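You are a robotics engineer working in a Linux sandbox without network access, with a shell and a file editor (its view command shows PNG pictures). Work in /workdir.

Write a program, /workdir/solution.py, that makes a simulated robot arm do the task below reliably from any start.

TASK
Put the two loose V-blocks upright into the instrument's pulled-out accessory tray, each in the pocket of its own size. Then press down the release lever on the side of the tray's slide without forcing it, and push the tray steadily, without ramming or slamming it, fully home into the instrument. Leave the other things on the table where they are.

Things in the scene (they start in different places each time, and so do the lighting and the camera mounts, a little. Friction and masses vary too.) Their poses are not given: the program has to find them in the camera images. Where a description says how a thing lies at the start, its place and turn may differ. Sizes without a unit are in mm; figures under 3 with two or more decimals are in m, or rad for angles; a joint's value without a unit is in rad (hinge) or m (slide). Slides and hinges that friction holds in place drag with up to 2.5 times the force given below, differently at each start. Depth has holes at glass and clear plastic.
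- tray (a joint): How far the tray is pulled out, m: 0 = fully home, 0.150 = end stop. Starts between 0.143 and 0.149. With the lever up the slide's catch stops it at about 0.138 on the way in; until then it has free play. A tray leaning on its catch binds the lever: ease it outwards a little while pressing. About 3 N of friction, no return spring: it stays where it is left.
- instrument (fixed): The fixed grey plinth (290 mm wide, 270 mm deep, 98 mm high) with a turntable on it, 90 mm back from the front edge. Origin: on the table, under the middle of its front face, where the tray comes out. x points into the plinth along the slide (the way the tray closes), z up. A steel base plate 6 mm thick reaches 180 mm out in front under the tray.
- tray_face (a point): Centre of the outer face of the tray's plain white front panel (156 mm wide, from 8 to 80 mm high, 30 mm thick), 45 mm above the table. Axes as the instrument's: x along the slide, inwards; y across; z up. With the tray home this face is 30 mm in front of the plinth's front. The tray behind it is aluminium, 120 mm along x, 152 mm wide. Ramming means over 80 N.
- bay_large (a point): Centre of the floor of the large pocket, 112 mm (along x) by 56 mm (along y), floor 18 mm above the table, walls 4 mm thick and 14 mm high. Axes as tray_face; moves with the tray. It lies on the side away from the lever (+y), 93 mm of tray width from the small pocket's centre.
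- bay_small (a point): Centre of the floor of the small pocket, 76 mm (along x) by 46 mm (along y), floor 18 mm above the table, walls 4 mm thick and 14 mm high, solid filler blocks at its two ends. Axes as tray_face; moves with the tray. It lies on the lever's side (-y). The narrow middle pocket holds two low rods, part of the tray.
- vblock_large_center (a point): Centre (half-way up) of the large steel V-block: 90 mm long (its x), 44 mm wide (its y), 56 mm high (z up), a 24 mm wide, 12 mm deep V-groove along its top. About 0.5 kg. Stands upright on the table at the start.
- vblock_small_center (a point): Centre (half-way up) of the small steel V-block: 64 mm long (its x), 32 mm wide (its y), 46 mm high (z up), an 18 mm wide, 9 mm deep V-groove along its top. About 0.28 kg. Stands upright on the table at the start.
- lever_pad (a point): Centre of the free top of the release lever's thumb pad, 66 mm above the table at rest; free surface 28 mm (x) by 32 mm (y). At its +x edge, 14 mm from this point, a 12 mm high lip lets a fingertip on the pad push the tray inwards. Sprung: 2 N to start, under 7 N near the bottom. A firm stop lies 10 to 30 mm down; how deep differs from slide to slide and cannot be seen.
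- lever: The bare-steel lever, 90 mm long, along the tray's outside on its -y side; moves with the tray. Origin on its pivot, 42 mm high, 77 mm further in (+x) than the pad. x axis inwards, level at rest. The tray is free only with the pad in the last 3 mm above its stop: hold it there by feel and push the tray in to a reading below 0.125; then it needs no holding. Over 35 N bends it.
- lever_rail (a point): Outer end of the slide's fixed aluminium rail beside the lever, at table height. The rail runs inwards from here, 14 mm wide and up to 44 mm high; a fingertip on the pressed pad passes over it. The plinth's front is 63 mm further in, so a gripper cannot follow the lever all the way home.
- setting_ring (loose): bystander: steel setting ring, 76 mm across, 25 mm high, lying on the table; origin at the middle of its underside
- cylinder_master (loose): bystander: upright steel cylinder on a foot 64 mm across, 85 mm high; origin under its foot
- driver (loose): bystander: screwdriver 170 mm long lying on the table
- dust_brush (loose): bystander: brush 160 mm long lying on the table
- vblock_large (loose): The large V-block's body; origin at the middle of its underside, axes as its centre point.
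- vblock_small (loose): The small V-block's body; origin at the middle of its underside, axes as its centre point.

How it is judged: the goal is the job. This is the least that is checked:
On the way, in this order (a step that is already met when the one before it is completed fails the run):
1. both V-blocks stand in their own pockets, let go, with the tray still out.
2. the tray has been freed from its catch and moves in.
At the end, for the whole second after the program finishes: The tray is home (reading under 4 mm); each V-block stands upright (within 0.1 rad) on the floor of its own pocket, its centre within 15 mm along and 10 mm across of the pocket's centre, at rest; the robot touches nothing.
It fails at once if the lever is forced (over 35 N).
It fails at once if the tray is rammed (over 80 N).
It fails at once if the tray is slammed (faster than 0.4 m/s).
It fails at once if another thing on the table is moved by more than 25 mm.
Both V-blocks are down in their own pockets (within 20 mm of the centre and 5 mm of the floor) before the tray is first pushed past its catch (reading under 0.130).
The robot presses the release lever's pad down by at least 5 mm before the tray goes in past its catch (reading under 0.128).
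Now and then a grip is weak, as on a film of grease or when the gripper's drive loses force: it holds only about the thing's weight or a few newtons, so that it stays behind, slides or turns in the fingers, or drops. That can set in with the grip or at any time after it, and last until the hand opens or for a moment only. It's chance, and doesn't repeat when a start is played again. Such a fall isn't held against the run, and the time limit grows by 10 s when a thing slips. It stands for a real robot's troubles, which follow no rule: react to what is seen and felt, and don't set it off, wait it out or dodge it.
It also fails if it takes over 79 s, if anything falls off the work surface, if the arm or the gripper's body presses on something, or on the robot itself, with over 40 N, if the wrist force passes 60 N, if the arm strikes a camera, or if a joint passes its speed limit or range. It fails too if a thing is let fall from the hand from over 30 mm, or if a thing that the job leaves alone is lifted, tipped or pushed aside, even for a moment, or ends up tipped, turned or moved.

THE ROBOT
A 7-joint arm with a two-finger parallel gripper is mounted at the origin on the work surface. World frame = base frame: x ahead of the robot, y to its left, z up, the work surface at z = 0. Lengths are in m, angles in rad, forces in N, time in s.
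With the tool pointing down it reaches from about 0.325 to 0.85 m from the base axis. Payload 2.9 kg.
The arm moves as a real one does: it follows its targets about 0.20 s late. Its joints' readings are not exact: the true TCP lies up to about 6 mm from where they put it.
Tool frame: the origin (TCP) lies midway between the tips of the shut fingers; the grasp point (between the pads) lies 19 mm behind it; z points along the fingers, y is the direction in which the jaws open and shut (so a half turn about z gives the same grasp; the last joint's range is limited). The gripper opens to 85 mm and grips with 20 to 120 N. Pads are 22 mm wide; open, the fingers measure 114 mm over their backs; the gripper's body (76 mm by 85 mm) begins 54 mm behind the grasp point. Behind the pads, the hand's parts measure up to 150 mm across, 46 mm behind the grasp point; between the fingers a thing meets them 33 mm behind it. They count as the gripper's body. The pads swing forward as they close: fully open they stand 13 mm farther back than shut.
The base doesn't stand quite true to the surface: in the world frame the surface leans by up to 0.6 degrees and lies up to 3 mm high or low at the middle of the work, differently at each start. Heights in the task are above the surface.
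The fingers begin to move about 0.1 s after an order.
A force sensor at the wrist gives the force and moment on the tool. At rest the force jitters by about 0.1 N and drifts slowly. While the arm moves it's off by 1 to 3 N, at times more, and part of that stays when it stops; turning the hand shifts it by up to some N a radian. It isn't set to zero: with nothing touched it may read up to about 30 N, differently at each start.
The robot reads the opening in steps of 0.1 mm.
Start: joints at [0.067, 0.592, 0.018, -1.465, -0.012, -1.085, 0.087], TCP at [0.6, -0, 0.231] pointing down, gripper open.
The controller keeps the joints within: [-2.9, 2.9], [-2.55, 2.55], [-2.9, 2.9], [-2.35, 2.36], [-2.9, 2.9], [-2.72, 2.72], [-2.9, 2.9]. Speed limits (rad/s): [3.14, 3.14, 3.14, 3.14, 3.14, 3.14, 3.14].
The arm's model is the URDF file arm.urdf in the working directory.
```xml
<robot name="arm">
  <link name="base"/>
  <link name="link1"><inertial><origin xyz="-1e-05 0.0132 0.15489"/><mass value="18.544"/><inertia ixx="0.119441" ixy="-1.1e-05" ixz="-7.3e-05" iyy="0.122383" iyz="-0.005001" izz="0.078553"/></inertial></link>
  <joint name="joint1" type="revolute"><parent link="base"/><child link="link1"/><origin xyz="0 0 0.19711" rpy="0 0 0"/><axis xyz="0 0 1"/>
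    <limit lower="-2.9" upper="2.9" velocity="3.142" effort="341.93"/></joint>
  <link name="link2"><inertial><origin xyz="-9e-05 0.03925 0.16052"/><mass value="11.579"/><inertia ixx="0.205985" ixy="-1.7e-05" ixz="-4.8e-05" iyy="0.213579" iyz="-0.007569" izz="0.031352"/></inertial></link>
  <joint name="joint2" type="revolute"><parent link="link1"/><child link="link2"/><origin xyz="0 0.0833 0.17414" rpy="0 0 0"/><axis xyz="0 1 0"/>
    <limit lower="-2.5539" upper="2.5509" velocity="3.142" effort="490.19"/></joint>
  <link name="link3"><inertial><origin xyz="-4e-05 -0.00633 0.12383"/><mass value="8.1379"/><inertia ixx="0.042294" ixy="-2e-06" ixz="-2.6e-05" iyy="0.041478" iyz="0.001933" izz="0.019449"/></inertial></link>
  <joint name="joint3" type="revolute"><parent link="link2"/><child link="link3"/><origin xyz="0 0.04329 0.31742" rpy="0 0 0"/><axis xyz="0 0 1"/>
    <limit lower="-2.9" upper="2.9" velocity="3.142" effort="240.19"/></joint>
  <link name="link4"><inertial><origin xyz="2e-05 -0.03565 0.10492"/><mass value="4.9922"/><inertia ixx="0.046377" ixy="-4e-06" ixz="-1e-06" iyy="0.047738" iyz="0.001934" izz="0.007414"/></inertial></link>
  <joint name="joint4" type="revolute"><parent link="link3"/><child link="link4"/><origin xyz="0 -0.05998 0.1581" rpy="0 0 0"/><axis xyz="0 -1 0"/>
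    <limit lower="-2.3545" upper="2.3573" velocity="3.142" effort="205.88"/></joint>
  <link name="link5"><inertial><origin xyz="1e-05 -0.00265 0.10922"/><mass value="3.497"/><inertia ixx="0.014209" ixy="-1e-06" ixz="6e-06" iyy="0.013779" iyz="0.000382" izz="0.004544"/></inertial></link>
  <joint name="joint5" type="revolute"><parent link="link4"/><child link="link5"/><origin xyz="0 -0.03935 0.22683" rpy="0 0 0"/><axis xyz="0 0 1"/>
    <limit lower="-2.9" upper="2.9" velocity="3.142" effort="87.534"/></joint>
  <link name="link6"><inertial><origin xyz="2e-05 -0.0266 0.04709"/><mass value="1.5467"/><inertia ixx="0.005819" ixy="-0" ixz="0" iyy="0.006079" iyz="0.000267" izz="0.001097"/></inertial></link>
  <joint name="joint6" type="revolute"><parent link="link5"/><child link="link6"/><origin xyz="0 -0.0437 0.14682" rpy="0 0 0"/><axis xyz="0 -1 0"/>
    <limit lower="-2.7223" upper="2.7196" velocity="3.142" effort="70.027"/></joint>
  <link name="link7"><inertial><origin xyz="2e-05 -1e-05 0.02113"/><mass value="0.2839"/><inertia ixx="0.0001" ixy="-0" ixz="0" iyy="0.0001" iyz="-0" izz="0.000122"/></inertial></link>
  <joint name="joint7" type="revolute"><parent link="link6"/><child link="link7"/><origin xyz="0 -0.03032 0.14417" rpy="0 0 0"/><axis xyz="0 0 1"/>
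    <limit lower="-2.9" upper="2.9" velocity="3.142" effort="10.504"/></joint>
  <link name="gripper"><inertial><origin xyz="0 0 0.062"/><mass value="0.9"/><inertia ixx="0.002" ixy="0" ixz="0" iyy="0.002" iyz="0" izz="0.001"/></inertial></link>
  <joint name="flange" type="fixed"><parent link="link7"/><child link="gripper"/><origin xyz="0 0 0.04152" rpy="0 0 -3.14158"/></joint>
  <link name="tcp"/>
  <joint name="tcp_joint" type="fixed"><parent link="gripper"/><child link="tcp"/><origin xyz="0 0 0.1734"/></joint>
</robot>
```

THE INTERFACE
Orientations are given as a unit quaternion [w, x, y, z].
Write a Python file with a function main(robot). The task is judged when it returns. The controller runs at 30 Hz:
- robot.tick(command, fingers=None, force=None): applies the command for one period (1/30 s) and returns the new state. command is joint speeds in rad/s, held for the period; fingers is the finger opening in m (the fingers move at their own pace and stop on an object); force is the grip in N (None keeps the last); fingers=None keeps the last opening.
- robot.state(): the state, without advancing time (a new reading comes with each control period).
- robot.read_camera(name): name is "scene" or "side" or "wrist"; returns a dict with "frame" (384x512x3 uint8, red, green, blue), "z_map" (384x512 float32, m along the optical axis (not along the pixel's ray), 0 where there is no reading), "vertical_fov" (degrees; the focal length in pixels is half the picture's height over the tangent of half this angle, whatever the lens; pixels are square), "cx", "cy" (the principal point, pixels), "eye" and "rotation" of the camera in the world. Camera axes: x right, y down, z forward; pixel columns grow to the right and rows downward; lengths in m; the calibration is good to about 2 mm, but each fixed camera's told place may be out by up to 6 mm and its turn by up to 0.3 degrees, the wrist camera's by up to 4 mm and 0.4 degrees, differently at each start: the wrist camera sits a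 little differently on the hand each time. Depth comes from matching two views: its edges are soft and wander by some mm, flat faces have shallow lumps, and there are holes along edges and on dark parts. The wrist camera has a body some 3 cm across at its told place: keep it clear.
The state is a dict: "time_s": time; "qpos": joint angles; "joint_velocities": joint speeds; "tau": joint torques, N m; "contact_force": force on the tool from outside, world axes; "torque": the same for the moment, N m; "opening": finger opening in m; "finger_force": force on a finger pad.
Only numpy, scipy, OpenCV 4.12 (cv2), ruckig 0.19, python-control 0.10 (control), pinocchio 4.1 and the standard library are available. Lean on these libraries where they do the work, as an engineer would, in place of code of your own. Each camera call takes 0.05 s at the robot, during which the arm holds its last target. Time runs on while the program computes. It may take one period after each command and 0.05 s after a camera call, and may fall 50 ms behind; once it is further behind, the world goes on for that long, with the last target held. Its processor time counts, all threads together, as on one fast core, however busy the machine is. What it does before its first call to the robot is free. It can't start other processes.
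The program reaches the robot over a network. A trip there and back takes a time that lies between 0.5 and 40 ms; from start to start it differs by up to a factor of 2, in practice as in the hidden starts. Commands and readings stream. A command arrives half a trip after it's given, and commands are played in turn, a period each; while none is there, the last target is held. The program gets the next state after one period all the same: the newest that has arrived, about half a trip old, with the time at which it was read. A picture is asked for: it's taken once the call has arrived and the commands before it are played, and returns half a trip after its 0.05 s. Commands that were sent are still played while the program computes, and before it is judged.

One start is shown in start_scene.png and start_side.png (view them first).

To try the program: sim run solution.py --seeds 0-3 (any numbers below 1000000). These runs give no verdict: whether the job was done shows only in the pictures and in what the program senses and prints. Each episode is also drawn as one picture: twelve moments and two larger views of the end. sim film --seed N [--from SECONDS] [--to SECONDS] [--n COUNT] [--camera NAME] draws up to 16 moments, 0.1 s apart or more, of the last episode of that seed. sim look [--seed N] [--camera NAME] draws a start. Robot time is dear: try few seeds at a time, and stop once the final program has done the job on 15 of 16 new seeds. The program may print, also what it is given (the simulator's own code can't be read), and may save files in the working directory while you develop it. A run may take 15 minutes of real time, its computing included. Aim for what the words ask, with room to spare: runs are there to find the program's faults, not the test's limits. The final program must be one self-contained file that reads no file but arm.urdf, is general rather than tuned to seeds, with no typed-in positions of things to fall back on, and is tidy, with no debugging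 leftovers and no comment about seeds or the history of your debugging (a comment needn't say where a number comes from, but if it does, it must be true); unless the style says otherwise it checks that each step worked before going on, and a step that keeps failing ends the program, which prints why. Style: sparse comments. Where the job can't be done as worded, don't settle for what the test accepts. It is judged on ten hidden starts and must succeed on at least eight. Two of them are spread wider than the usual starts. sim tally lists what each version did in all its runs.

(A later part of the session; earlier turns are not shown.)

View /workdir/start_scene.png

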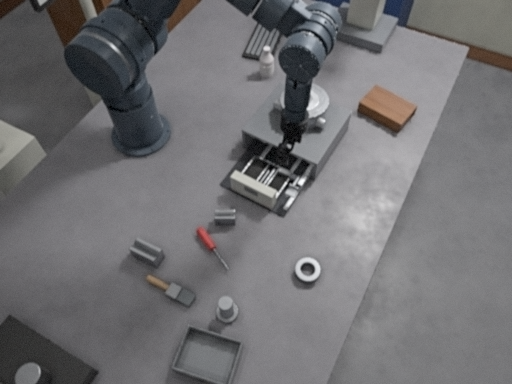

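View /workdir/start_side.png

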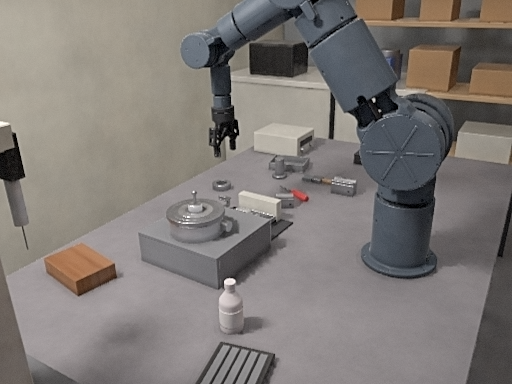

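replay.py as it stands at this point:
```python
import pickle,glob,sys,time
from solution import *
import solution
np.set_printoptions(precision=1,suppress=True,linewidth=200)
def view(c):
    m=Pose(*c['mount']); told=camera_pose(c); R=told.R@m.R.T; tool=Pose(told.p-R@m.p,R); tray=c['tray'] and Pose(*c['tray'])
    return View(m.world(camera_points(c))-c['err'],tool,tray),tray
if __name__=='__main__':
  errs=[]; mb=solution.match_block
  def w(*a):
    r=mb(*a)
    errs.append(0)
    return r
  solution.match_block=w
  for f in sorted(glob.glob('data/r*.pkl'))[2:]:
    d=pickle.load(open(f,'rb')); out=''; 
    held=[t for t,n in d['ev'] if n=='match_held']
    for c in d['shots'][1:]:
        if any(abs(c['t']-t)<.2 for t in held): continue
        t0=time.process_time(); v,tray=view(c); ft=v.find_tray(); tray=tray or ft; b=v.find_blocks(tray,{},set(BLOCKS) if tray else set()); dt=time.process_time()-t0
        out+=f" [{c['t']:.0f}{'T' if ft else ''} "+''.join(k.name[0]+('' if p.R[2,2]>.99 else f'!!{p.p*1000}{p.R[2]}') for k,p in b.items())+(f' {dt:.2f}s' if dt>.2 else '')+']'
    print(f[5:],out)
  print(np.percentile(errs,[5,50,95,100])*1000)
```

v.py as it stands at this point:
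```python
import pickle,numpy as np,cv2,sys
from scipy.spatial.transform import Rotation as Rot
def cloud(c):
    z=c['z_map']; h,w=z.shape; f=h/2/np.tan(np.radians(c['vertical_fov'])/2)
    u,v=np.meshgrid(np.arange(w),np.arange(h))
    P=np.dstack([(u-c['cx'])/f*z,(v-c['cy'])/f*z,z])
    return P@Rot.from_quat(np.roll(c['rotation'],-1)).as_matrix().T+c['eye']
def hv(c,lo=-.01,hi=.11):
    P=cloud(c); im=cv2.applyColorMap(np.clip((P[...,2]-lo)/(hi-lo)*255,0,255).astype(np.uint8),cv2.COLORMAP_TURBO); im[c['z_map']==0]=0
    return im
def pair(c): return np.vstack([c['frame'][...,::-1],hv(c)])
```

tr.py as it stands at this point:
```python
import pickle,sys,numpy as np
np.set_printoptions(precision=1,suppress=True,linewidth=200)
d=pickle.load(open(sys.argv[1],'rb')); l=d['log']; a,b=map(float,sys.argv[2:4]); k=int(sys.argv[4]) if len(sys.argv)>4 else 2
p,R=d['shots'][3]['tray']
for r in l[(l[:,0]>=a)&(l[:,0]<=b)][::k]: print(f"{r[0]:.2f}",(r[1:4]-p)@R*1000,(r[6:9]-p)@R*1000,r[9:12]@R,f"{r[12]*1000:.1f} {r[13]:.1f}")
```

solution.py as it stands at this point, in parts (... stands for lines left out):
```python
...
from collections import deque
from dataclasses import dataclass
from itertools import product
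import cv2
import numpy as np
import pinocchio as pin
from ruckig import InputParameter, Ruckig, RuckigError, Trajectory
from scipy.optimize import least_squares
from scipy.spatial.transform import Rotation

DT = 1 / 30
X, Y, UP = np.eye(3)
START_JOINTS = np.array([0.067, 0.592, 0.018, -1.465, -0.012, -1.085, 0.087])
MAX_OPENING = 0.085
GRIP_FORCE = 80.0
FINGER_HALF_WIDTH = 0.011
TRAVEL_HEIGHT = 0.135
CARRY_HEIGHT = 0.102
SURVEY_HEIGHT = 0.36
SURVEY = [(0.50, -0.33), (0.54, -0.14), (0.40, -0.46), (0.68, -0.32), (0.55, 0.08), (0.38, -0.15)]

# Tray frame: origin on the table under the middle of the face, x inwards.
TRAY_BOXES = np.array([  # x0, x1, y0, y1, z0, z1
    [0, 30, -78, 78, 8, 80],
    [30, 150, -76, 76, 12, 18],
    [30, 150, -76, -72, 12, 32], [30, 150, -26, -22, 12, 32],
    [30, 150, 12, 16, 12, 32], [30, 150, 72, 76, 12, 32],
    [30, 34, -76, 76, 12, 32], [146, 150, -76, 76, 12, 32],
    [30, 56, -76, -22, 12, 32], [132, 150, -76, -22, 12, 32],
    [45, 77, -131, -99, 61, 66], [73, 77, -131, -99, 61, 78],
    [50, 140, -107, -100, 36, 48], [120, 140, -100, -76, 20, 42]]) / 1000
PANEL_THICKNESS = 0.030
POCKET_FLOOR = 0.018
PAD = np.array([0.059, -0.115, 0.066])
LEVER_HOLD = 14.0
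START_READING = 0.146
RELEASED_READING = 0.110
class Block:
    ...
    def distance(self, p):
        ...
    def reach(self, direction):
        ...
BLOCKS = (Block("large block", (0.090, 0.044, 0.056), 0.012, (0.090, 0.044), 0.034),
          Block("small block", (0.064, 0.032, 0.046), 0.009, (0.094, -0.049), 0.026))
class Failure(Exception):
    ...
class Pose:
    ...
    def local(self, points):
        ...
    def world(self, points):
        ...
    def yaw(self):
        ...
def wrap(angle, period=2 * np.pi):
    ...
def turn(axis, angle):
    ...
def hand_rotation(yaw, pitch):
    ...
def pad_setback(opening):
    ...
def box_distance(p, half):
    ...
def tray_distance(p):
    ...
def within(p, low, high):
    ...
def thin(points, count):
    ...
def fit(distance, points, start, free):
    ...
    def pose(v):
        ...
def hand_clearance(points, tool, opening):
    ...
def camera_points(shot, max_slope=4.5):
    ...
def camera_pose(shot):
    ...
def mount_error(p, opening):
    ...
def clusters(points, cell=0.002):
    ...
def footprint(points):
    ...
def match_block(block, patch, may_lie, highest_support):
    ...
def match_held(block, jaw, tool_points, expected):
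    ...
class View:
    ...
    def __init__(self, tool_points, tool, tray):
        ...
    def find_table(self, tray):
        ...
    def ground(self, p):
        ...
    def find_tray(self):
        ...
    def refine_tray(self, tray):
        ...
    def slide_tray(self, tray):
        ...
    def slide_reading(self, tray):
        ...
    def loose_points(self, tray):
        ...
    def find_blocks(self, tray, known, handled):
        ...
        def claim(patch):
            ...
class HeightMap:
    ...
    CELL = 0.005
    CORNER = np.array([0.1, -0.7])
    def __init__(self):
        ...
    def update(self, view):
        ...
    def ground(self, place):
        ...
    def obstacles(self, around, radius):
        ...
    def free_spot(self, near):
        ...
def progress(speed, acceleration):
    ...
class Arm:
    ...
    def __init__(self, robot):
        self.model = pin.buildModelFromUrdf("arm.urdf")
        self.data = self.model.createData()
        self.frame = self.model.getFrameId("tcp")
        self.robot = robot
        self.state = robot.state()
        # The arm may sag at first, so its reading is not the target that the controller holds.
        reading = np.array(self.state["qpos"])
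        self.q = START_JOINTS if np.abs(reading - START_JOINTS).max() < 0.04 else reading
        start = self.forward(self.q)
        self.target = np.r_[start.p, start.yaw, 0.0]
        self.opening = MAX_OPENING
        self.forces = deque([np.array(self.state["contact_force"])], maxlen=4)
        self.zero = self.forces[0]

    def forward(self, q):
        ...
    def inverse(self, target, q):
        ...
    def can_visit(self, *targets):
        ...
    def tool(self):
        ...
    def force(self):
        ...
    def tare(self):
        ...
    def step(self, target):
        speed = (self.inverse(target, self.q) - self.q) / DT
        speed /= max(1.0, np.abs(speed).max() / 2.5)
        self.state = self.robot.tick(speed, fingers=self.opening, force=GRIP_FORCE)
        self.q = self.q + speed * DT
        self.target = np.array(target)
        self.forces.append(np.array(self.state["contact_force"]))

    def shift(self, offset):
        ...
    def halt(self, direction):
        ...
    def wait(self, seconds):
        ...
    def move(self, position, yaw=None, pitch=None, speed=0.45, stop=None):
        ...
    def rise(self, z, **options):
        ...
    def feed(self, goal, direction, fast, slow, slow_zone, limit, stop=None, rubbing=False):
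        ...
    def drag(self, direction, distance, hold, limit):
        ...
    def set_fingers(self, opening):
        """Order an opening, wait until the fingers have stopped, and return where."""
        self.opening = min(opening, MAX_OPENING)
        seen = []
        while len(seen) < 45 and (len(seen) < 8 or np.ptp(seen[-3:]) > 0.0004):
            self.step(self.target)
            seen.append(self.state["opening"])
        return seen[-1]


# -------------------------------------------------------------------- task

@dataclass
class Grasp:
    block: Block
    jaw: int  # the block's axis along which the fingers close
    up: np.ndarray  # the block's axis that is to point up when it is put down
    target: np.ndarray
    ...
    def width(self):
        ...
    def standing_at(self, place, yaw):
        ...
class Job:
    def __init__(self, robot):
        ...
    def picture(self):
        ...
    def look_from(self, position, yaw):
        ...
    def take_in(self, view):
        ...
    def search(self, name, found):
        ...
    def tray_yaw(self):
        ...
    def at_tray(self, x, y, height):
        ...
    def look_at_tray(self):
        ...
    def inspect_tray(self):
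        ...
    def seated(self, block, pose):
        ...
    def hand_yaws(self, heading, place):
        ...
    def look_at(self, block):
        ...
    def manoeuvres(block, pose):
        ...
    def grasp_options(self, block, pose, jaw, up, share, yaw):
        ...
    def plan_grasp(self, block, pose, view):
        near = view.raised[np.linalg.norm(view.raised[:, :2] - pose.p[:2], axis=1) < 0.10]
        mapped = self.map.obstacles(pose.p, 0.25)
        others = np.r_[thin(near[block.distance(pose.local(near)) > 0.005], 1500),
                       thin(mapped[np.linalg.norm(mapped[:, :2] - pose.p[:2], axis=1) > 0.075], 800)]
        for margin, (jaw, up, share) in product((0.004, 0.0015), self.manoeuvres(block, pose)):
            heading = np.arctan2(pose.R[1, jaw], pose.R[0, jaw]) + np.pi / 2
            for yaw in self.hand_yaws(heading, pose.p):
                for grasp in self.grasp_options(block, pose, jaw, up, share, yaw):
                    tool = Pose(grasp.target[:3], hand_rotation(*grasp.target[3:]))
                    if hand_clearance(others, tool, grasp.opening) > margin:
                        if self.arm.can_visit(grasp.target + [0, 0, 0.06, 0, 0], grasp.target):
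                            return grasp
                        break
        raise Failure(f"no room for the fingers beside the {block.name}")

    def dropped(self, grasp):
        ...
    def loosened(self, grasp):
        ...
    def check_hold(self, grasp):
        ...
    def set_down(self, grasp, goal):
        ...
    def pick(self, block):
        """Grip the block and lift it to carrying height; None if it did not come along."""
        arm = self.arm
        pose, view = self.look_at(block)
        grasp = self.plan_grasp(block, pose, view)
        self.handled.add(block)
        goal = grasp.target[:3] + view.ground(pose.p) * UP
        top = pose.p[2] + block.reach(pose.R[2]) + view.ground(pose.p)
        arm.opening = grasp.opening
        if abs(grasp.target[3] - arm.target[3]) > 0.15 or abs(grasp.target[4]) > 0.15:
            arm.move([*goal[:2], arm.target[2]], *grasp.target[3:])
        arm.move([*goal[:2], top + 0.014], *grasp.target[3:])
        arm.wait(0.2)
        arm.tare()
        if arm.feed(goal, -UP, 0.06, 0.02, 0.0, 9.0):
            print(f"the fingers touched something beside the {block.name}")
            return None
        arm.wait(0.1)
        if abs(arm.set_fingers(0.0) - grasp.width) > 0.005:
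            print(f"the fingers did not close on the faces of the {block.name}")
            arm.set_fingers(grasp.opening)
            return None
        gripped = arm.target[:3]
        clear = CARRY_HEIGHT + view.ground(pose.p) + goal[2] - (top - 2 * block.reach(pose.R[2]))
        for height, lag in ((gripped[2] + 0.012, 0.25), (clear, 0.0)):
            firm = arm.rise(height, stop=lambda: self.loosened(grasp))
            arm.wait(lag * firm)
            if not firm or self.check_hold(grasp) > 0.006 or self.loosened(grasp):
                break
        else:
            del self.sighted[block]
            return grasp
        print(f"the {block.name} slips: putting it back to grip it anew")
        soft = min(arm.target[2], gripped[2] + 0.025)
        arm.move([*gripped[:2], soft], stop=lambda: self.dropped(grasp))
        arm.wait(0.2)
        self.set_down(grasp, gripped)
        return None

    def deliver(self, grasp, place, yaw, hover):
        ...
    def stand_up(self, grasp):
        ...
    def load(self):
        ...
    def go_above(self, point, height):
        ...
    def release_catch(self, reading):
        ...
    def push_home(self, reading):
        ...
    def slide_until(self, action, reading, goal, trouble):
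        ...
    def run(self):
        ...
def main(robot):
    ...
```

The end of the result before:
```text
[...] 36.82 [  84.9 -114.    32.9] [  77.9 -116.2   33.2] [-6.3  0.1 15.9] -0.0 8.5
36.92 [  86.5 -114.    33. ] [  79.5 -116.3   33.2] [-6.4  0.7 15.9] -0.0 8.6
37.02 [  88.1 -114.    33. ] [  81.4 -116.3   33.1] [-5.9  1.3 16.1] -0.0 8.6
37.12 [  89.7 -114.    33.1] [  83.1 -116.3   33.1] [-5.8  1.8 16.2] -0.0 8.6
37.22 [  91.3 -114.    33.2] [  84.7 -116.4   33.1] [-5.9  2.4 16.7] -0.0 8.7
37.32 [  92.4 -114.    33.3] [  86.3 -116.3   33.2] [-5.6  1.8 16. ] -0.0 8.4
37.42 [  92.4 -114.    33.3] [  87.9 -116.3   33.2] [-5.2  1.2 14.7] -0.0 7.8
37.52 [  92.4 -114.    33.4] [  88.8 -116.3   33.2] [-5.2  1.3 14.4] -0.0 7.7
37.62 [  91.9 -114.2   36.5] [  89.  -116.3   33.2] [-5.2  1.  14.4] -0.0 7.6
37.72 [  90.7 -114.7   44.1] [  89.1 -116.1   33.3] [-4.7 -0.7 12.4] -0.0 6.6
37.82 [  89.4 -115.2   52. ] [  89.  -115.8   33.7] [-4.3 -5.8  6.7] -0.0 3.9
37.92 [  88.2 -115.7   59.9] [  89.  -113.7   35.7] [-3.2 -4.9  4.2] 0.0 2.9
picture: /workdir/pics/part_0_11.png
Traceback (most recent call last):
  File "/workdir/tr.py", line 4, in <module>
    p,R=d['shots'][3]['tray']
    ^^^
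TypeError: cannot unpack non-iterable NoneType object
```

```bash
cd /workdir; sed -i "s/d\['shots'\]\[3\]/[c for c in d['shots'] if c['tray']][1]/" tr.py; python3 tr.py data/r25354260.pkl 7.3 8.1 1
```

View /workdir/pics/part_0_11.png

```text
7.31 [-183.8  135.4   19.9] [-183.8  135.5   24.9] [-0.1 -0.5  0.5] 62.2 0.0
7.34 [-183.8  135.4   19.9] [-183.7  135.6   23.4] [-0.1 -0.5  0.1] 62.2 0.0
7.38 [-183.8  135.4   19.9] [-183.6  135.8   22.1] [-0.  -0.1  0.1] 62.2 0.0
7.41 [-183.8  135.4   19.9] [-183.6  135.9   21.1] [-0.2  0.   0.1] 62.2 0.0
7.44 [-183.8  135.4   19.9] [-183.6  135.9   20.6] [-0.1 -0.2  0. ] 62.2 0.0
7.47 [-183.8  135.4   19.9] [-183.6  135.8   20.2] [ 0.  -0.3 -0.1] 58.7 0.0
7.51 [-183.8  135.4   19.9] [-183.7  135.7   20.1] [-0.2 -0.1  0.1] 54.0 0.0
7.54 [-183.8  135.4   19.9] [-183.8  135.5   20.1] [-0.2 -0.2  0.4] 49.1 0.0
7.58 [-183.8  135.4   19.9] [-183.9  135.1   20.1] [ 1.1 -5.7  4.4] 44.0 4.9
7.61 [-183.8  135.4   19.9] [-184.4  134.4   20.6] [-2.3 -4.8 -3.4] 43.1 82.8
7.64 [-183.8  135.4   19.9] [-184.2  134.7   20.3] [ 8.6 -1.9 60.9] 43.2 90.3
7.67 [-183.8  135.4   19.9] [-184.3  134.3   20.4] [ 0.3 -2.6 17.2] 43.1 84.9
7.71 [-183.8  135.4   19.9] [-184.3  134.3   20.4] [ 2.2  0.  21.2] 43.2 85.2
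7.74 [-183.8  135.4   20.3] [-184.3  134.3   20.4] [ 1.6 -0.7 15.8] 43.1 85.2
7.78 [-183.8  135.4   21.3] [-184.4  134.3   20.4] [ 2.2  0.5 20.2] 43.1 85.1
7.81 [-183.8  135.4   23. ] [-184.4  134.3   20.4] [ 2.8  0.3 20.2] 43.2 85.2
7.84 [-183.8  135.4   25.2] [-184.3  134.3   20.4] [ 2.7 -0.3 22.6] 43.2 85.5
7.88 [-183.8  135.4   27.4] [-184.4  134.3   20.4] [ 2.6 -1.5 23. ] 43.2 85.6
7.91 [-183.8  135.4   29.5] [-184.4  134.3   20.4] [ 3.2 -1.7 24.3] 43.2 85.8
7.94 [-183.8  135.4   30.9] [-184.4  134.3   20.4] [ 3.5 -1.8 23.7] 43.2 85.8
7.97 [-183.8  135.4   31.6] [-184.4  134.3   20.4] [ 1.6 -2.  11.5] 43.1 84.8
8.01 [-183.8  135.4   31.9] [-184.3  134.6   20.5] [-0.4 -0.9 -4.2] 43.1 82.7
8.04 [-183.8  135.4   31.9] [-184.3  135.3   21. ] [ 0.2  0.5 -6. ] 43.1 82.5
8.07 [-183.8  135.4   31.9] [-184.3  135.4   22.2] [-0.1  0.4 -5.3] 43.1 82.5
```

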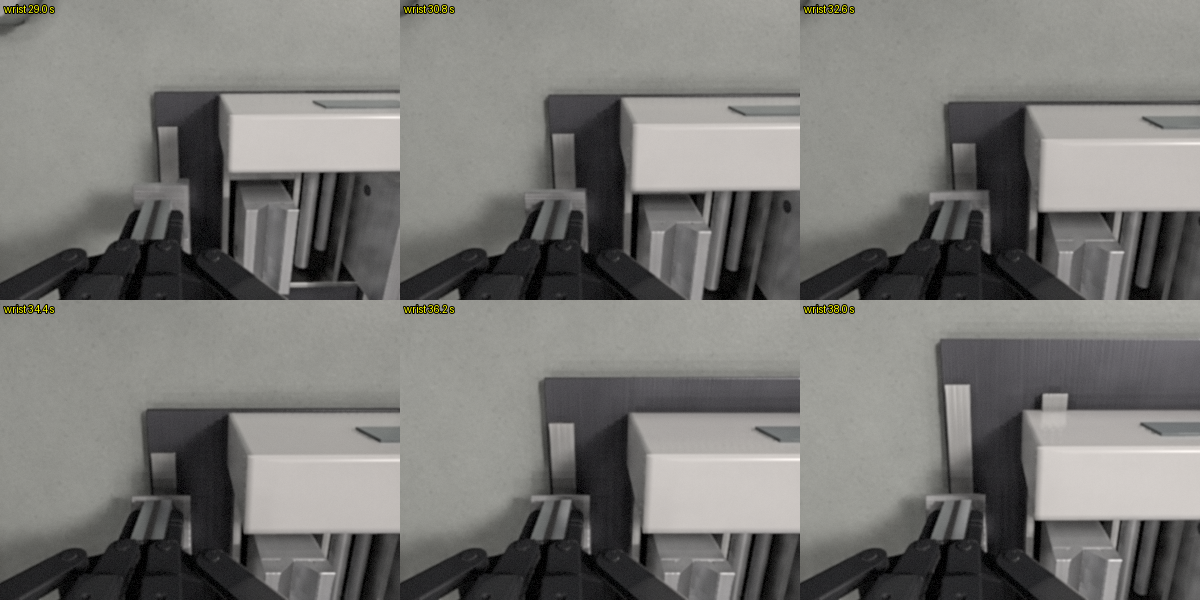

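```bash
cd /workdir; python3 - <<'E'
s=open('solution.py').read()
def rep(a,b,n=1):
    global s
    assert s.count(a)>=1,a
    s=s.replace(a,b)
rep("GRIP_FORCE = 80.0\n","CLOSING_FORCE = 20.0\nGRIP_FORCE = 75.0\n")
rep("force=GRIP_FORCE)","force=self.squeeze)")
rep("        self.forces = deque(","        self.squeeze = GRIP_FORCE\n        self.forces = deque(")
rep('''        return seen[-1]
''','''        return seen[-1]

    def grip(self):
        """Close gently, as the pads swing forward on closing, then squeeze; returns the opening."""
        self.squeeze = CLOSING_FORCE
        self.set_fingers(0.0)
        for self.squeeze in np.linspace(CLOSING_FORCE, GRIP_FORCE, 5)[1:]:
            self.shift(0.0001 * UP)
        self.wait(0.13)
        return self.state["opening"]
''')
rep("abs(arm.set_fingers(0.0) - grasp.width)","abs(arm.grip() - grasp.width)")
rep("product((0.004, 0.0015),","product((0.006, 0.0035, 0.0015),")
open('solution.py','w').write(s)
E
cat > drop_tail.py <<'E'

_dl=Job.deliver; _n=[0]; _t0=[None]
def _d(s,*a):
    _n[0]+=1
    if _n[0]==NTH: _t0[0]=0
    return _dl(s,*a)
Job.deliver=_d
_st2=Arm.step
def _s2(s,t):
    o=s.opening
    if _t0[0] is not None:
        j=_J[0]; x=j.tray.local(s.tool.p)[0]
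        if _t0[0]>0 or x>AT:
            _t0[0]+=1
            if _t0[0]==1: print('DROP at',s.state['time_s'],x)
            if _t0[0]<7: s.opening=.06 if NTH==1 else .047
            else: _t0[0]=None
    _st2(s,t); s.opening=o
Arm.step=_s2
E
cat > drop.sh <<'E'
(cat solution.py dev_tail.py; echo "NTH=$2;AT=$3"; cat drop_tail.py) > dev_$1.py; sim run dev_$1.py --seeds $1 | grep -v -E "mount_error|feed: False|release_catch|refine"
E
sh drop.sh 1 1 -0.25; sh drop.sh 5 2 -0.10; sh drop.sh 9 2 0.0
```

```text
seed 1: ran (63.15 s, 0.37 s of it while the program computed)
  peaks (forces smoothed over 0.04 s; joint_speed as a share of its limit): {'wrist_N': 43.29, 'joint_speed': 0.51}
  printed:
      0.0 find_blocks: 
      1.9 find_blocks: 
      3.9 find_blocks: l P[ 410.5 -301.2   27.8] yaw101.9 tilt0.5 T[-283.1  135.    27.8] | s P[ 574.9 -236.    23. ] yaw78.4 tilt0.4 T[-247.8  -38.3   23. ]
      5.3 find_blocks: l P[ 410.1 -301.4   27.9] yaw101.8 tilt0.5 T[-283.2  135.4   27.9]
      5.3 plan_grasp: jaw1 up[0. 0. 1.] tgt[ 410.1 -301.4   19.6][-78.2  -0. ] open62 held[ 0.   0.  -8.4] pocket=True
      8.4 match_held: P[ 0.1  0.  -7.3] yaw-180.0 tilt0.2
      9.2 match_held: P[ 0.   0.  -7.3] yaw-180.0 tilt0.3
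    DROP at 9.825 -0.24592443957635976
     10.4 match_held: None
    the large block fell from the hand
     11.9 find_blocks: 
     13.4 find_blocks: 
     14.7 find_blocks: l P[ 426.9 -165.4   28. ] yaw83.2 tilt0.2 T[-152.7   94.    28. ] | s P[ 574.8 -234.    22.9] yaw77.3 tilt0.3 T[-245.8  -39.9   22.9]
     16.1 find_blocks: l P[ 426.2 -167.3   27.9] yaw83.5 tilt0.5 T[-154.4   95.    27.9]
     16.1 plan_grasp: jaw1 up[0. 0. 1.] tgt[ 426.2 -167.3   19.5][-96.5   0. ] open63 held[ 0.   0.  -8.4] pocket=True
    the large block slips: putting it back to grip it anew
     19.8 feed: True left [ -0.1   0.1 -11.5] F[ 0.4  5.2 38.5]
     21.4 find_blocks: l P[ 426.8 -167.4   27.9] yaw83.3 tilt0.2 T[-154.7   94.5   27.9]
     21.4 plan_grasp: jaw1 up[0. 0. 1.] tgt[ 426.8 -167.4   19.4][-96.7   0. ] open62 held[ 0.   0.  -8.5] pocket=True
     24.6 match_held: P[ 0.3  0.  -7.4] yaw180.0 tilt0.1
     25.3 match_held: P[ 0.1  0.  -7.4] yaw180.0 tilt0.3
     27.5 match_held: P[ 0.2  0.  -7.4] yaw180.0 tilt0.3
     29.2 feed: True left [ 1.   0.4 -5.4] F[-2.3  1.6 15.1]
     31.3 find_blocks: l P[433.8  82.5  45.7] yaw100.3 tilt0.3 T[89.8 44.3 45.7]
     33.1 find_blocks: s P[ 573.4 -235.1   23.1] yaw78.6 tilt0.4 T[-246.8  -39.7   23.1]
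     33.1 plan_grasp: jaw1 up[0. 0. 1.] tgt[ 573.4 -235.1   18.9][-101.4   -0. ] open50 held[ 0.   0.  -4.1] pocket=True
     36.1 match_held: P[-1.2  0.  -3. ] yaw180.0 tilt0.4
     36.9 match_held: P[-1.2  0.  -3. ] yaw180.0 tilt0.4
     39.4 match_held: P[-1.2  0.  -3. ] yaw180.0 tilt0.2
     41.0 feed: True left [ 0.4 -0.7 -5.2] F[-1.9  2.   7.6]
     43.1 find_blocks: l P[433.7  82.5  45.8] yaw100.4 tilt0.1 T[90.2 44.6 45.8] | s P[525.3 102.8  40.9] yaw99.5 tilt0.9 T[ 94.5 -49.2  40.9]
     47.9 feed: True left [  1.3  -4.6 -25.6] F[ 0.4 -1.7 13.1]
     50.9 drag: True
     53.1 slide_reading: 108.8
     59.6 feed: True left [ 0.9 10.7  1.5] F[  8.3 -16.6  -8.5]
     61.8 slide_reading: 0.2
    done: both blocks are in their pockets and the tray is home
    dips [np.float64(18.8)]
    log data/r25476197.pkl
seed 1 drawn, picture: /workdir/pics/film_32_1.png
1 run
seed 5: ran (59.16 s, 0.33 s of it while the program computed)
  peaks (forces smoothed over 0.04 s; joint_speed as a share of its limit): {'wrist_N': 29.11, 'joint_speed': 0.47}
  printed:
      0.0 find_blocks: 
      2.0 find_blocks: 
      3.9 find_blocks: l P[ 512.9 -343.7   28. ] yaw140.4 tilt0.4 T[-290.6  -51.3   28. ] | s P[ 649.3 -235.9   22.8] yaw11.2 tilt1.1 T[-170.2 -176.8   22.8]
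      5.3 find_blocks: l P[ 514.7 -343.6   27.9] yaw139.9 tilt0.4 T[-290.3  -53.    27.9]
      5.3 plan_grasp: jaw1 up[0. 0. 1.] tgt[ 514.7 -343.6   19.4][-40.1  -0. ] open62 held[ 0.   0.  -8.5] pocket=True
      8.4 match_held: P[ 1.1 -0.  -7.7] yaw180.0 tilt0.2
      9.2 match_held: P[ 0.9 -0.  -7.7] yaw180.0 tilt0.1
     11.9 match_held: P[ 1.  -0.  -7.8] yaw180.0 tilt0.1
     13.6 feed: True left [-0.   0.1 -5.4] F[-1.5  0.4  8.2]
     15.7 find_blocks: l P[454.8  42.2  45.9] yaw84.2 tilt0.3 T[87.5 43.3 45.9]
     17.5 find_blocks: s P[ 648.2 -233.8   22.9] yaw10.9 tilt0.1 T[-167.3 -177.4   22.9]
     17.5 plan_grasp: jaw1 up[0. 0. 1.] tgt[ 648.2 -233.8   18.8][-169.1   -0. ] open50 held[ 0.   0.  -4.1] pocket=True
     20.5 match_held: P[-0.5  0.  -3.2] yaw180.0 tilt0.6
     21.2 match_held: P[-0.8  0.  -3.2] yaw180.0 tilt0.2
    DROP at 22.1667 -0.09460155385823221
     22.7 match_held: P[-10.6   0.  -13.3] yaw-0.0 tilt89.6
    the small block fell from the hand
     24.1 find_blocks: l P[454.7  42.1  45.9] yaw84.1 tilt0.3 T[88.4 43.5 45.9]
     25.5 find_blocks: l P[455.2  44.3  46. ] yaw83.7 tilt0.5 T[90.6 43.2 46. ]
     26.8 find_blocks: l P[454.6  41.2  45.8] yaw83.4 tilt0.2 T[87.5 43.5 45.8] | s P[587.7 -97.2  26.2] yaw93.2 tilt5.7 T[ -38.  -101.9   26.2]
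     28.2 find_blocks: s P[587.1 -98.8  25.8] yaw91.9 tilt5.6 T[ -39.7 -101.5   25.8]
     28.2 plan_grasp: jaw1 up[0. 0. 1.] tgt[587.1 -98.4  21.7][-88.1   5.6] open50 held[ 0.   0.  -4.1] pocket=True
     31.2 match_held: P[-3.   0.  -2.5] yaw180.0 tilt0.1
     32.0 match_held: P[-3.2  0.  -2.7] yaw180.0 tilt0.2
     33.8 match_held: P[-3.2  0.  -2.7] yaw180.0 tilt0.4
     35.5 feed: True left [-0.1  0.1 -5.6] F[-2.   1.7  9.7]
     37.5 find_blocks: l P[455.   44.5  46. ] yaw84.1 tilt0.3 T[90.2 43.8 46. ] | s P[548.   39.4  40.9] yaw84.4 tilt0.2 T[ 94.5 -49.3  40.9]
     43.5 feed: True left [ -0.7  -4.7 -16.8] F[-1.5 -3.5 12.7]
     46.7 drag: True
     49.0 slide_reading: 108.3
     55.6 feed: True left [4.2 9.4 0.6] F[ -0.1 -17.7  -1.8]
     57.8 slide_reading: -0.0
    done: both blocks are in their pockets and the tray is home
    dips []
    log data/r25538317.pkl
seed 5 drawn, picture: /workdir/pics/film_33_5.png
1 run
seed 9: ran (90.19 s, 0.68 s of it while the program computed)
  peaks (forces smoothed over 0.04 s; joint_speed as a share of its limit): {'wrist_N': 46.95, 'joint_speed': 0.52}
  printed:
      0.0 find_blocks: l P[ 507.8 -103.9   27.8] yaw117.7 tilt0.3 T[-119.4   18.2   27.8]
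      1.8 find_blocks: 
      3.3 find_blocks: l P[ 505.6 -103.7   27.7] yaw117.4 tilt0.2 T[-118.6   21.    27.7]
      3.3 plan_grasp: jaw1 up[0. 0. 1.] tgt[ 505.6 -103.7   19.4][-62.6  -0. ] open62 held[ 0.   0.  -8.4] pocket=True
      6.4 match_held: P[-0.4  0.  -7.2] yaw180.0 tilt0.6
      7.2 match_held: P[-0.5  0.  -7.4] yaw180.0 tilt0.8
      9.3 match_held: P[-0.4  0.  -7.4] yaw180.0 tilt0.6
     11.1 feed: True left [ 0.1  0.1 -4.4] F[-2.6  1.2 11.8]
     13.2 find_blocks: l P[461.4 101.1  45.6] yaw95.8 tilt0.2 T[89.7 43.2 45.6]
     15.3 find_blocks: s P[ 353.5 -340.8   22.7] yaw117.8 tilt1.0 T[-338.8  195.9   22.7]
     16.8 find_blocks: s P[ 353.2 -340.3   23. ] yaw115.5 tilt0.6 T[-338.3  196.2   23. ]
     16.8 plan_grasp: jaw1 up[0. 0. 1.] tgt[ 353.2 -340.3   18.9][-64.5  -0. ] open50 held[ 0.   0.  -4.1] pocket=True
     19.8 match_held: P[-0.2  0.   0.3] yaw-180.0 tilt0.8
     20.6 match_held: P[-0.2  0.   0.2] yaw-180.0 tilt1.0
    DROP at 22.275 0.004030060856521171
     22.8 match_held: None
    the small block fell from the hand
     24.3 find_blocks: l P[461.6 101.7  45.7] yaw95.6 tilt0.5 T[90.3 43.7 45.7] | s P[556.6 114.4  45.2] yaw89.4 tilt27.2 T[ 93.2 -52.1  45.2]
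     25.4 find_blocks: l P[461.4 100.9  45.6] yaw96.2 tilt0.2 T[89.4 44.  45.6] | s P[556.6 114.6  45.2] yaw88.8 tilt27.5 T[ 93.4 -52.1  45.2]
     25.4 plan_grasp: jaw1 up[0. 0. 1.] tgt[556.8 122.6  47.3][-91.   0.] open68 held[8. 0. 2.] pocket=True
     28.6 match_held: None
    the small block slips: putting it back to grip it anew
     29.7 feed: True left [-0.6  0.1 -7.9] F[1.3 0.7 6.9]
     31.5 find_blocks: l P[461.3 101.5  45.6] yaw96.2 tilt0.2 T[90.1 44.1 45.6] | s P[565.  111.8  43.4] yaw96.8 tilt56.1 T[ 89.8 -60.2  43.4]
     31.5 plan_grasp: jaw0 up[-0. -1. -0.] tgt[565.  111.8  43.1][ 6.8 -0. ] open77 held[ 0.   0.  -0.3] pocket=False
     36.2 match_held: P[-1.5  0.   1.9] yaw-90.0 tilt56.3
     36.9 match_held: P[-1.5  0.   1.8] yaw-90.0 tilt55.8
     39.1 match_held: None
    the small block fell from the hand
     41.8 find_blocks: s P[603.6 -99.6  15.7] yaw46.1 tilt89.7 T[-124.5  -77.    15.7]
     43.2 find_blocks: s P[602.5 -97.3  15.8] yaw44.2 tilt89.9 T[-122.1  -76.1   15.8]
     43.2 plan_grasp: jaw2 up[1. 0. 0.] tgt[601.1 -98.7  13.8][-135.8  -45. ] open64 held[ 0.   0.  -2.9] pocket=False
     47.5 match_held: P[-1.8 -0.  -2.8] yaw-180.0 tilt90.0
     48.2 match_held: P[-1.8 -0.  -2.8] yaw-180.0 tilt90.0
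     51.9 match_held: P[ 1.5 -0.   0.2] yaw-180.0 tilt90.0
     56.4 find_blocks: s P[ 598.  -246.9   31.6] yaw-105.0 tilt89.6 T[-270.5  -56.4   31.6]
     56.4 plan_grasp: jaw2 up[-1. -0. -0.] tgt[ 598.  -246.9   21. ][-136.2   -0. ] open64 held[  0.    0.  -10.6] pocket=False
     61.1 match_held: P[-1.1 -0.  -9.7] yaw-0.0 tilt90.0
     61.9 match_held: P[-1.1 -0.  -9.7] yaw-0.0 tilt90.0
     63.8 match_held: P[-1.1 -0.  -9.8] yaw-0.0 tilt90.0
     65.2 feed: True left [-0.3  0.4 -4.7] F[-0.8  1.4  8.7]
     68.2 find_blocks: s P[ 503.4 -338.5   31.7] yaw-95.1 tilt89.8 T[-351.9   47.    31.7]
     68.2 plan_grasp: jaw2 up[-1. -0. -0.] tgt[ 503.4 -338.5   21. ][-137.9   -0. ] open64 held[  0.    0.  -10.7] pocket=False
     72.8 match_held: P[-0.2  0.  -9.4] yaw0.0 tilt90.0
     73.6 match_held: P[-0.3  0.  -9.5] yaw0.0 tilt90.0
     75.5 match_held: P[-0.2  0.  -9.4] yaw0.0 tilt90.0
     76.7 feed: True left [ 0.5 -0.3 -5.5] F[-0.5  0.5  3.4]
     76.8 feed: True left [ 0.4 -0.1 -5.4] F[-0.9  2.  10.6]
     79.7 find_blocks: s P[ 597.4 -247.7   31.6] yaw-104.9 tilt89.8 T[-271.2  -55.7   31.6]
     79.7 plan_grasp: jaw2 up[-1. -0. -0.] tgt[ 597.4 -247.7   20.8][-137.   -0.] open64 held[  0.    0.  -10.7] pocket=False
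     84.4 match_held: P[-0.6 -0.  -9.7] yaw0.0 tilt90.0
     85.1 match_held: P[-0.6 -0.  -9.8] yaw0.0 tilt90.0
     87.1 match_held: P[-0.6 -0.  -9.7] yaw0.0 tilt90.0
     88.5 feed: True left [-0.1  0.2 -4.9] F[ 0.3 -0.2  2.7]
     88.5 feed: True left [-0.3  0.4 -4.8] F[-0.2  1.1  8.8]
    stopped: the small block keeps ending up outside its pocket
    dips [np.float64(19.7)]
    log data/r25640354.pkl
seed 9 drawn, picture: /workdir/pics/film_34_9.png
1 run
```

```bash
cd /workdir; python3 tr.py data/r25476197.pkl 18.4 20 2; cat > dbg.py <<'E'
from replay import *
from v import pair
d=pickle.load(open('data/r25640354.pkl','rb')); S=d['shots']; T=np.array([c['t'] for c in S])
at=lambda t:S[np.argmin(abs(T-t))]
cv2.imwrite('m.png',np.hstack([pair(at(t)) for t in (25.4,28.6,31.5,39.1)]))
class R:
    def __init__(s,q): s.q=q
    def state(s): return dict(qpos=START_JOINTS,contact_force=np.zeros(3))
for t in (43.2,56.4):
    c=at(t); v,tray=view(c); j=Job.__new__(Job); j.arm=Arm(R(0)); j.tray=tray; j.map=HeightMap(); j.map.update(v)
    l=d['log']; tg=l[np.argmin(abs(l[:,0]-t)),1:6]
    for b in np.linspace(j.arm.target,tg,200): j.arm.q=j.arm.inverse(b,j.arm.q)
    j.arm.target=tg; print('q',np.round(j.arm.q,2).tolist())
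    b=BLOCKS[1]; pose=v.find_blocks(tray,{},set(BLOCKS))[b]
    near = v.raised[np.linalg.norm(v.raised[:, :2] - pose.p[:2], axis=1) < 0.10]; others=thin(near[b.distance(pose.local(near)) > 0.005], 1500)
    for jaw,up,share in j.manoeuvres(b,pose):
        heading = np.arctan2(pose.R[1, jaw], pose.R[0, jaw]) + np.pi / 2
        for yaw in j.hand_yaws(heading, pose.p):
            G=list(j.grasp_options(b,pose,jaw,up,share,yaw)); cl=[hand_clearance(others,Pose(g.target[:3],hand_rotation(*g.target[3:])),g.opening) for g in G]; g=G[np.argmax(cl)]
            q=j.arm.q; mx=0
            for bb in np.linspace(tg,g.target,40): q,q0=j.arm.inverse(bb,q),q; mx=max(mx,abs(q-q0).max())
            print(jaw,up,share,np.degrees(g.target[3:]),round(max(cl)*1000,1),j.arm.can_visit(g.target+[0,0,.06,0,0],g.target),np.round(q,2).tolist(),round(mx,2))
E
python3 dbg.py
```

View /workdir/m.png

```text
18.41 [-153.9   96.3   22.4] [-154.1   96.1   22.7] [ 1.1 -0.9 14.5] 43.7 35.9
18.48 [-153.9   96.3   22.6] [-154.1   96.    22.8] [ 2.3 -0.6 19. ] 43.3 62.9
18.54 [-153.9   96.3   22.7] [-154.1   96.    22.9] [ 3.4  0.6 19.9] 43.2 75.8
18.61 [-153.9   96.3   22.7] [-154.1   96.    22.8] [ 3.7  1.4 19.6] 43.2 76.1
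18.68 [-153.9   96.3   22.8] [-154.1   96.    22.8] [ 3.3  0.  21.6] 43.2 76.3
18.74 [-153.9   96.3   24.2] [-154.1   96.    22.7] [-0.4 -1.1  8.4] 43.2 77.9
18.81 [-153.9   96.3   28.1] [-154.1   96.1   22.2] [-0.7 -2.4  3.4] 43.2 79.2
18.88 [-153.9   96.3   32.3] [-153.7   96.7   22.1] [-0.9 -0.2  0.2] 43.5 41.0
18.94 [-153.9   96.3   34.8] [-153.6   96.8   22.1] [-0.5 -0.4 -3.8] 43.5 38.3
19.01 [-153.9   96.3   35.3] [-153.8   96.6   23.9] [ 0.1  0.5 -4.2] 43.5 36.1
19.07 [-153.9   96.3   35.3] [-154.    96.2   28.1] [-0.5 -0.4 -2.8] 43.5 31.2
19.14 [-153.9   96.3   35.3] [-153.8   96.4   31.4] [ 0.1  0.7 -5. ] 42.8 83.2
19.21 [-153.9   96.3   34.8] [-154.4   95.5   33.9] [-0.4 -0.6 -0. ] 42.8 83.2
19.27 [-153.8   96.5   32.8] [-154.3   95.5   34.8] [ 0.2 -0.7 -0.6] 42.8 83.2
19.34 [-153.8   96.5   30.8] [-154.2   95.5   34.8] [ 0.2 -0.3 -0.7] 42.8 83.2
19.41 [-153.7   96.7   28.8] [-154.    95.3   34.5] [ 0.2 -0.6 -1. ] 42.8 83.2
19.48 [-153.7   96.8   27. ] [-154.2   95.2   34.6] [-0.  -0.5 -0.7] 42.8 83.2
19.54 [-153.7   96.9   26.3] [-154.    95.8   34.3] [-0.5 -0.7 -0.4] 42.8 83.2
19.61 [-153.7   96.9   25.7] [-153.4   97.1   32.8] [ 0.4  0.5 -0.3] 42.8 83.2
19.68 [-153.7   96.9   25.2] [-153.6   96.7   30.4] [-0.2  0.  -0.6] 42.8 83.2
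19.74 [-153.8   96.8   24.7] [-153.6   96.7   28.4] [-0.2 -0.3 -0.7] 42.8 83.2
19.81 [-153.8   96.8   28.3] [-154.    96.3   28.2] [ 5.  -1.3 38.5] 42.8 87.9
19.88 [-153.8   96.8   29.1] [-154.    96.3   28.2] [ 7.4 -1.4 46.2] 42.8 89.0
19.94 [-153.8   96.8   29.1] [-154.    96.3   28.2] [ 7.9 -1.  47.3] 42.8 89.0
q [0.01, 0.79, -0.18, -1.43, 0.16, -0.93, 2.13]
0 [0. 0. 1.] 0.5 [-45.8 -45. ] 19.9 False [0.79, 1.58, -0.9, -1.94, -0.3, 0.38, 1.87] 0.08
0 [0. 0. 1.] 0.5 [134.2  45. ] 19.9 False [0.01, 0.95, -0.04, -2.19, -2.37, -0.76, 0.03] 0.26
2 [1. 0. 0.] 0.5 [-135.8  -45. ] 23.1 True [0.19, 1.38, -0.12, -0.82, -0.32, -1.6, 2.59] 0.03
2 [1. 0. 0.] 0.5 [44.2 45. ] 23.1 True [-0.05, 1.23, 0.42, -1.06, -0.75, -1.69, -0.29] 0.09
2 [-1. -0. -0.] 0.5 [-135.8   45. ] 23.1 True [-0.92, 0.89, 0.54, -1.86, 0.93, -0.45, 0.93] 0.04
2 [-1. -0. -0.] 0.5 [ 44.2 -45. ] 23.1 True [-0.27, 1.14, -0.47, -1.96, -1.36, 1.17, 0.23] 0.1
0 [-0. -1. -0.] 0.0 [-45.8   0. ] 20.3 True [-0.2, 0.86, 0.17, -1.65, -0.22, -0.65, 0.89] 0.03
0 [-0. -1. -0.] 0.0 [134.2  -0. ] 20.3 True [-0.61, 0.82, 0.74, -1.91, -0.82, -0.74, -1.73] 0.1
2 [-0. -1. -0.] 0.0 [-135.8   -0. ] 18.4 True [-0.03, 0.94, -0.1, -1.51, 0.12, -0.7, 2.19] 0.01
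2 [-0. -1. -0.] 0.0 [44.2  0. ] 18.4 True [-0.4, 0.81, 0.45, -1.79, -0.54, -0.67, -0.41] 0.07
q [-0.3, 0.8, -0.04, -1.36, 0.04, -0.98, 0.45]
1 [0. 0. 1.] 0.5 [-46.2  44.8] 41.6 False [-0.78, 1.5, 1.64, -0.46, -1.13, -2.33, 0.69] 0.29
2 [1. 0. 0.] 0.5 [-136.2   89.7] -54.8 True [-1.19, 1.43, 0.38, -1.25, 1.1, -1.4, 0.57] 0.06
2 [1. 0. 0.] 0.5 [ 43.8 -89.7] 6.9 False [-1.33, 1.49, 0.42, -1.61, -2.12, 1.22, 0.26] 0.12
2 [-1. -0. -0.] 0.5 [-136.2   -0. ] 36.5 True [-0.18, 1.03, -0.28, -1.3, 0.32, -0.85, 1.84] 0.04
2 [-1. -0. -0.] 0.5 [43.8  0. ] 36.5 True [-0.47, 0.86, 0.25, -1.55, -0.27, -0.76, -0.87] 0.03
1 [-1. -0. -0.] 0.0 [-46.2  -0. ] 49.2 True [-0.31, 0.91, -0.02, -1.41, 0.03, -0.82, 0.47] 0.0
2 [-1. -0. -0.] 0.0 [-136.2   -0. ] 50.5 True [-0.18, 1.01, -0.28, -1.3, 0.31, -0.87, 1.85] 0.04
2 [-1. -0. -0.] 0.0 [43.8  0. ] 50.5 True [-0.47, 0.84, 0.25, -1.55, -0.26, -0.79, -0.88] 0.03
```

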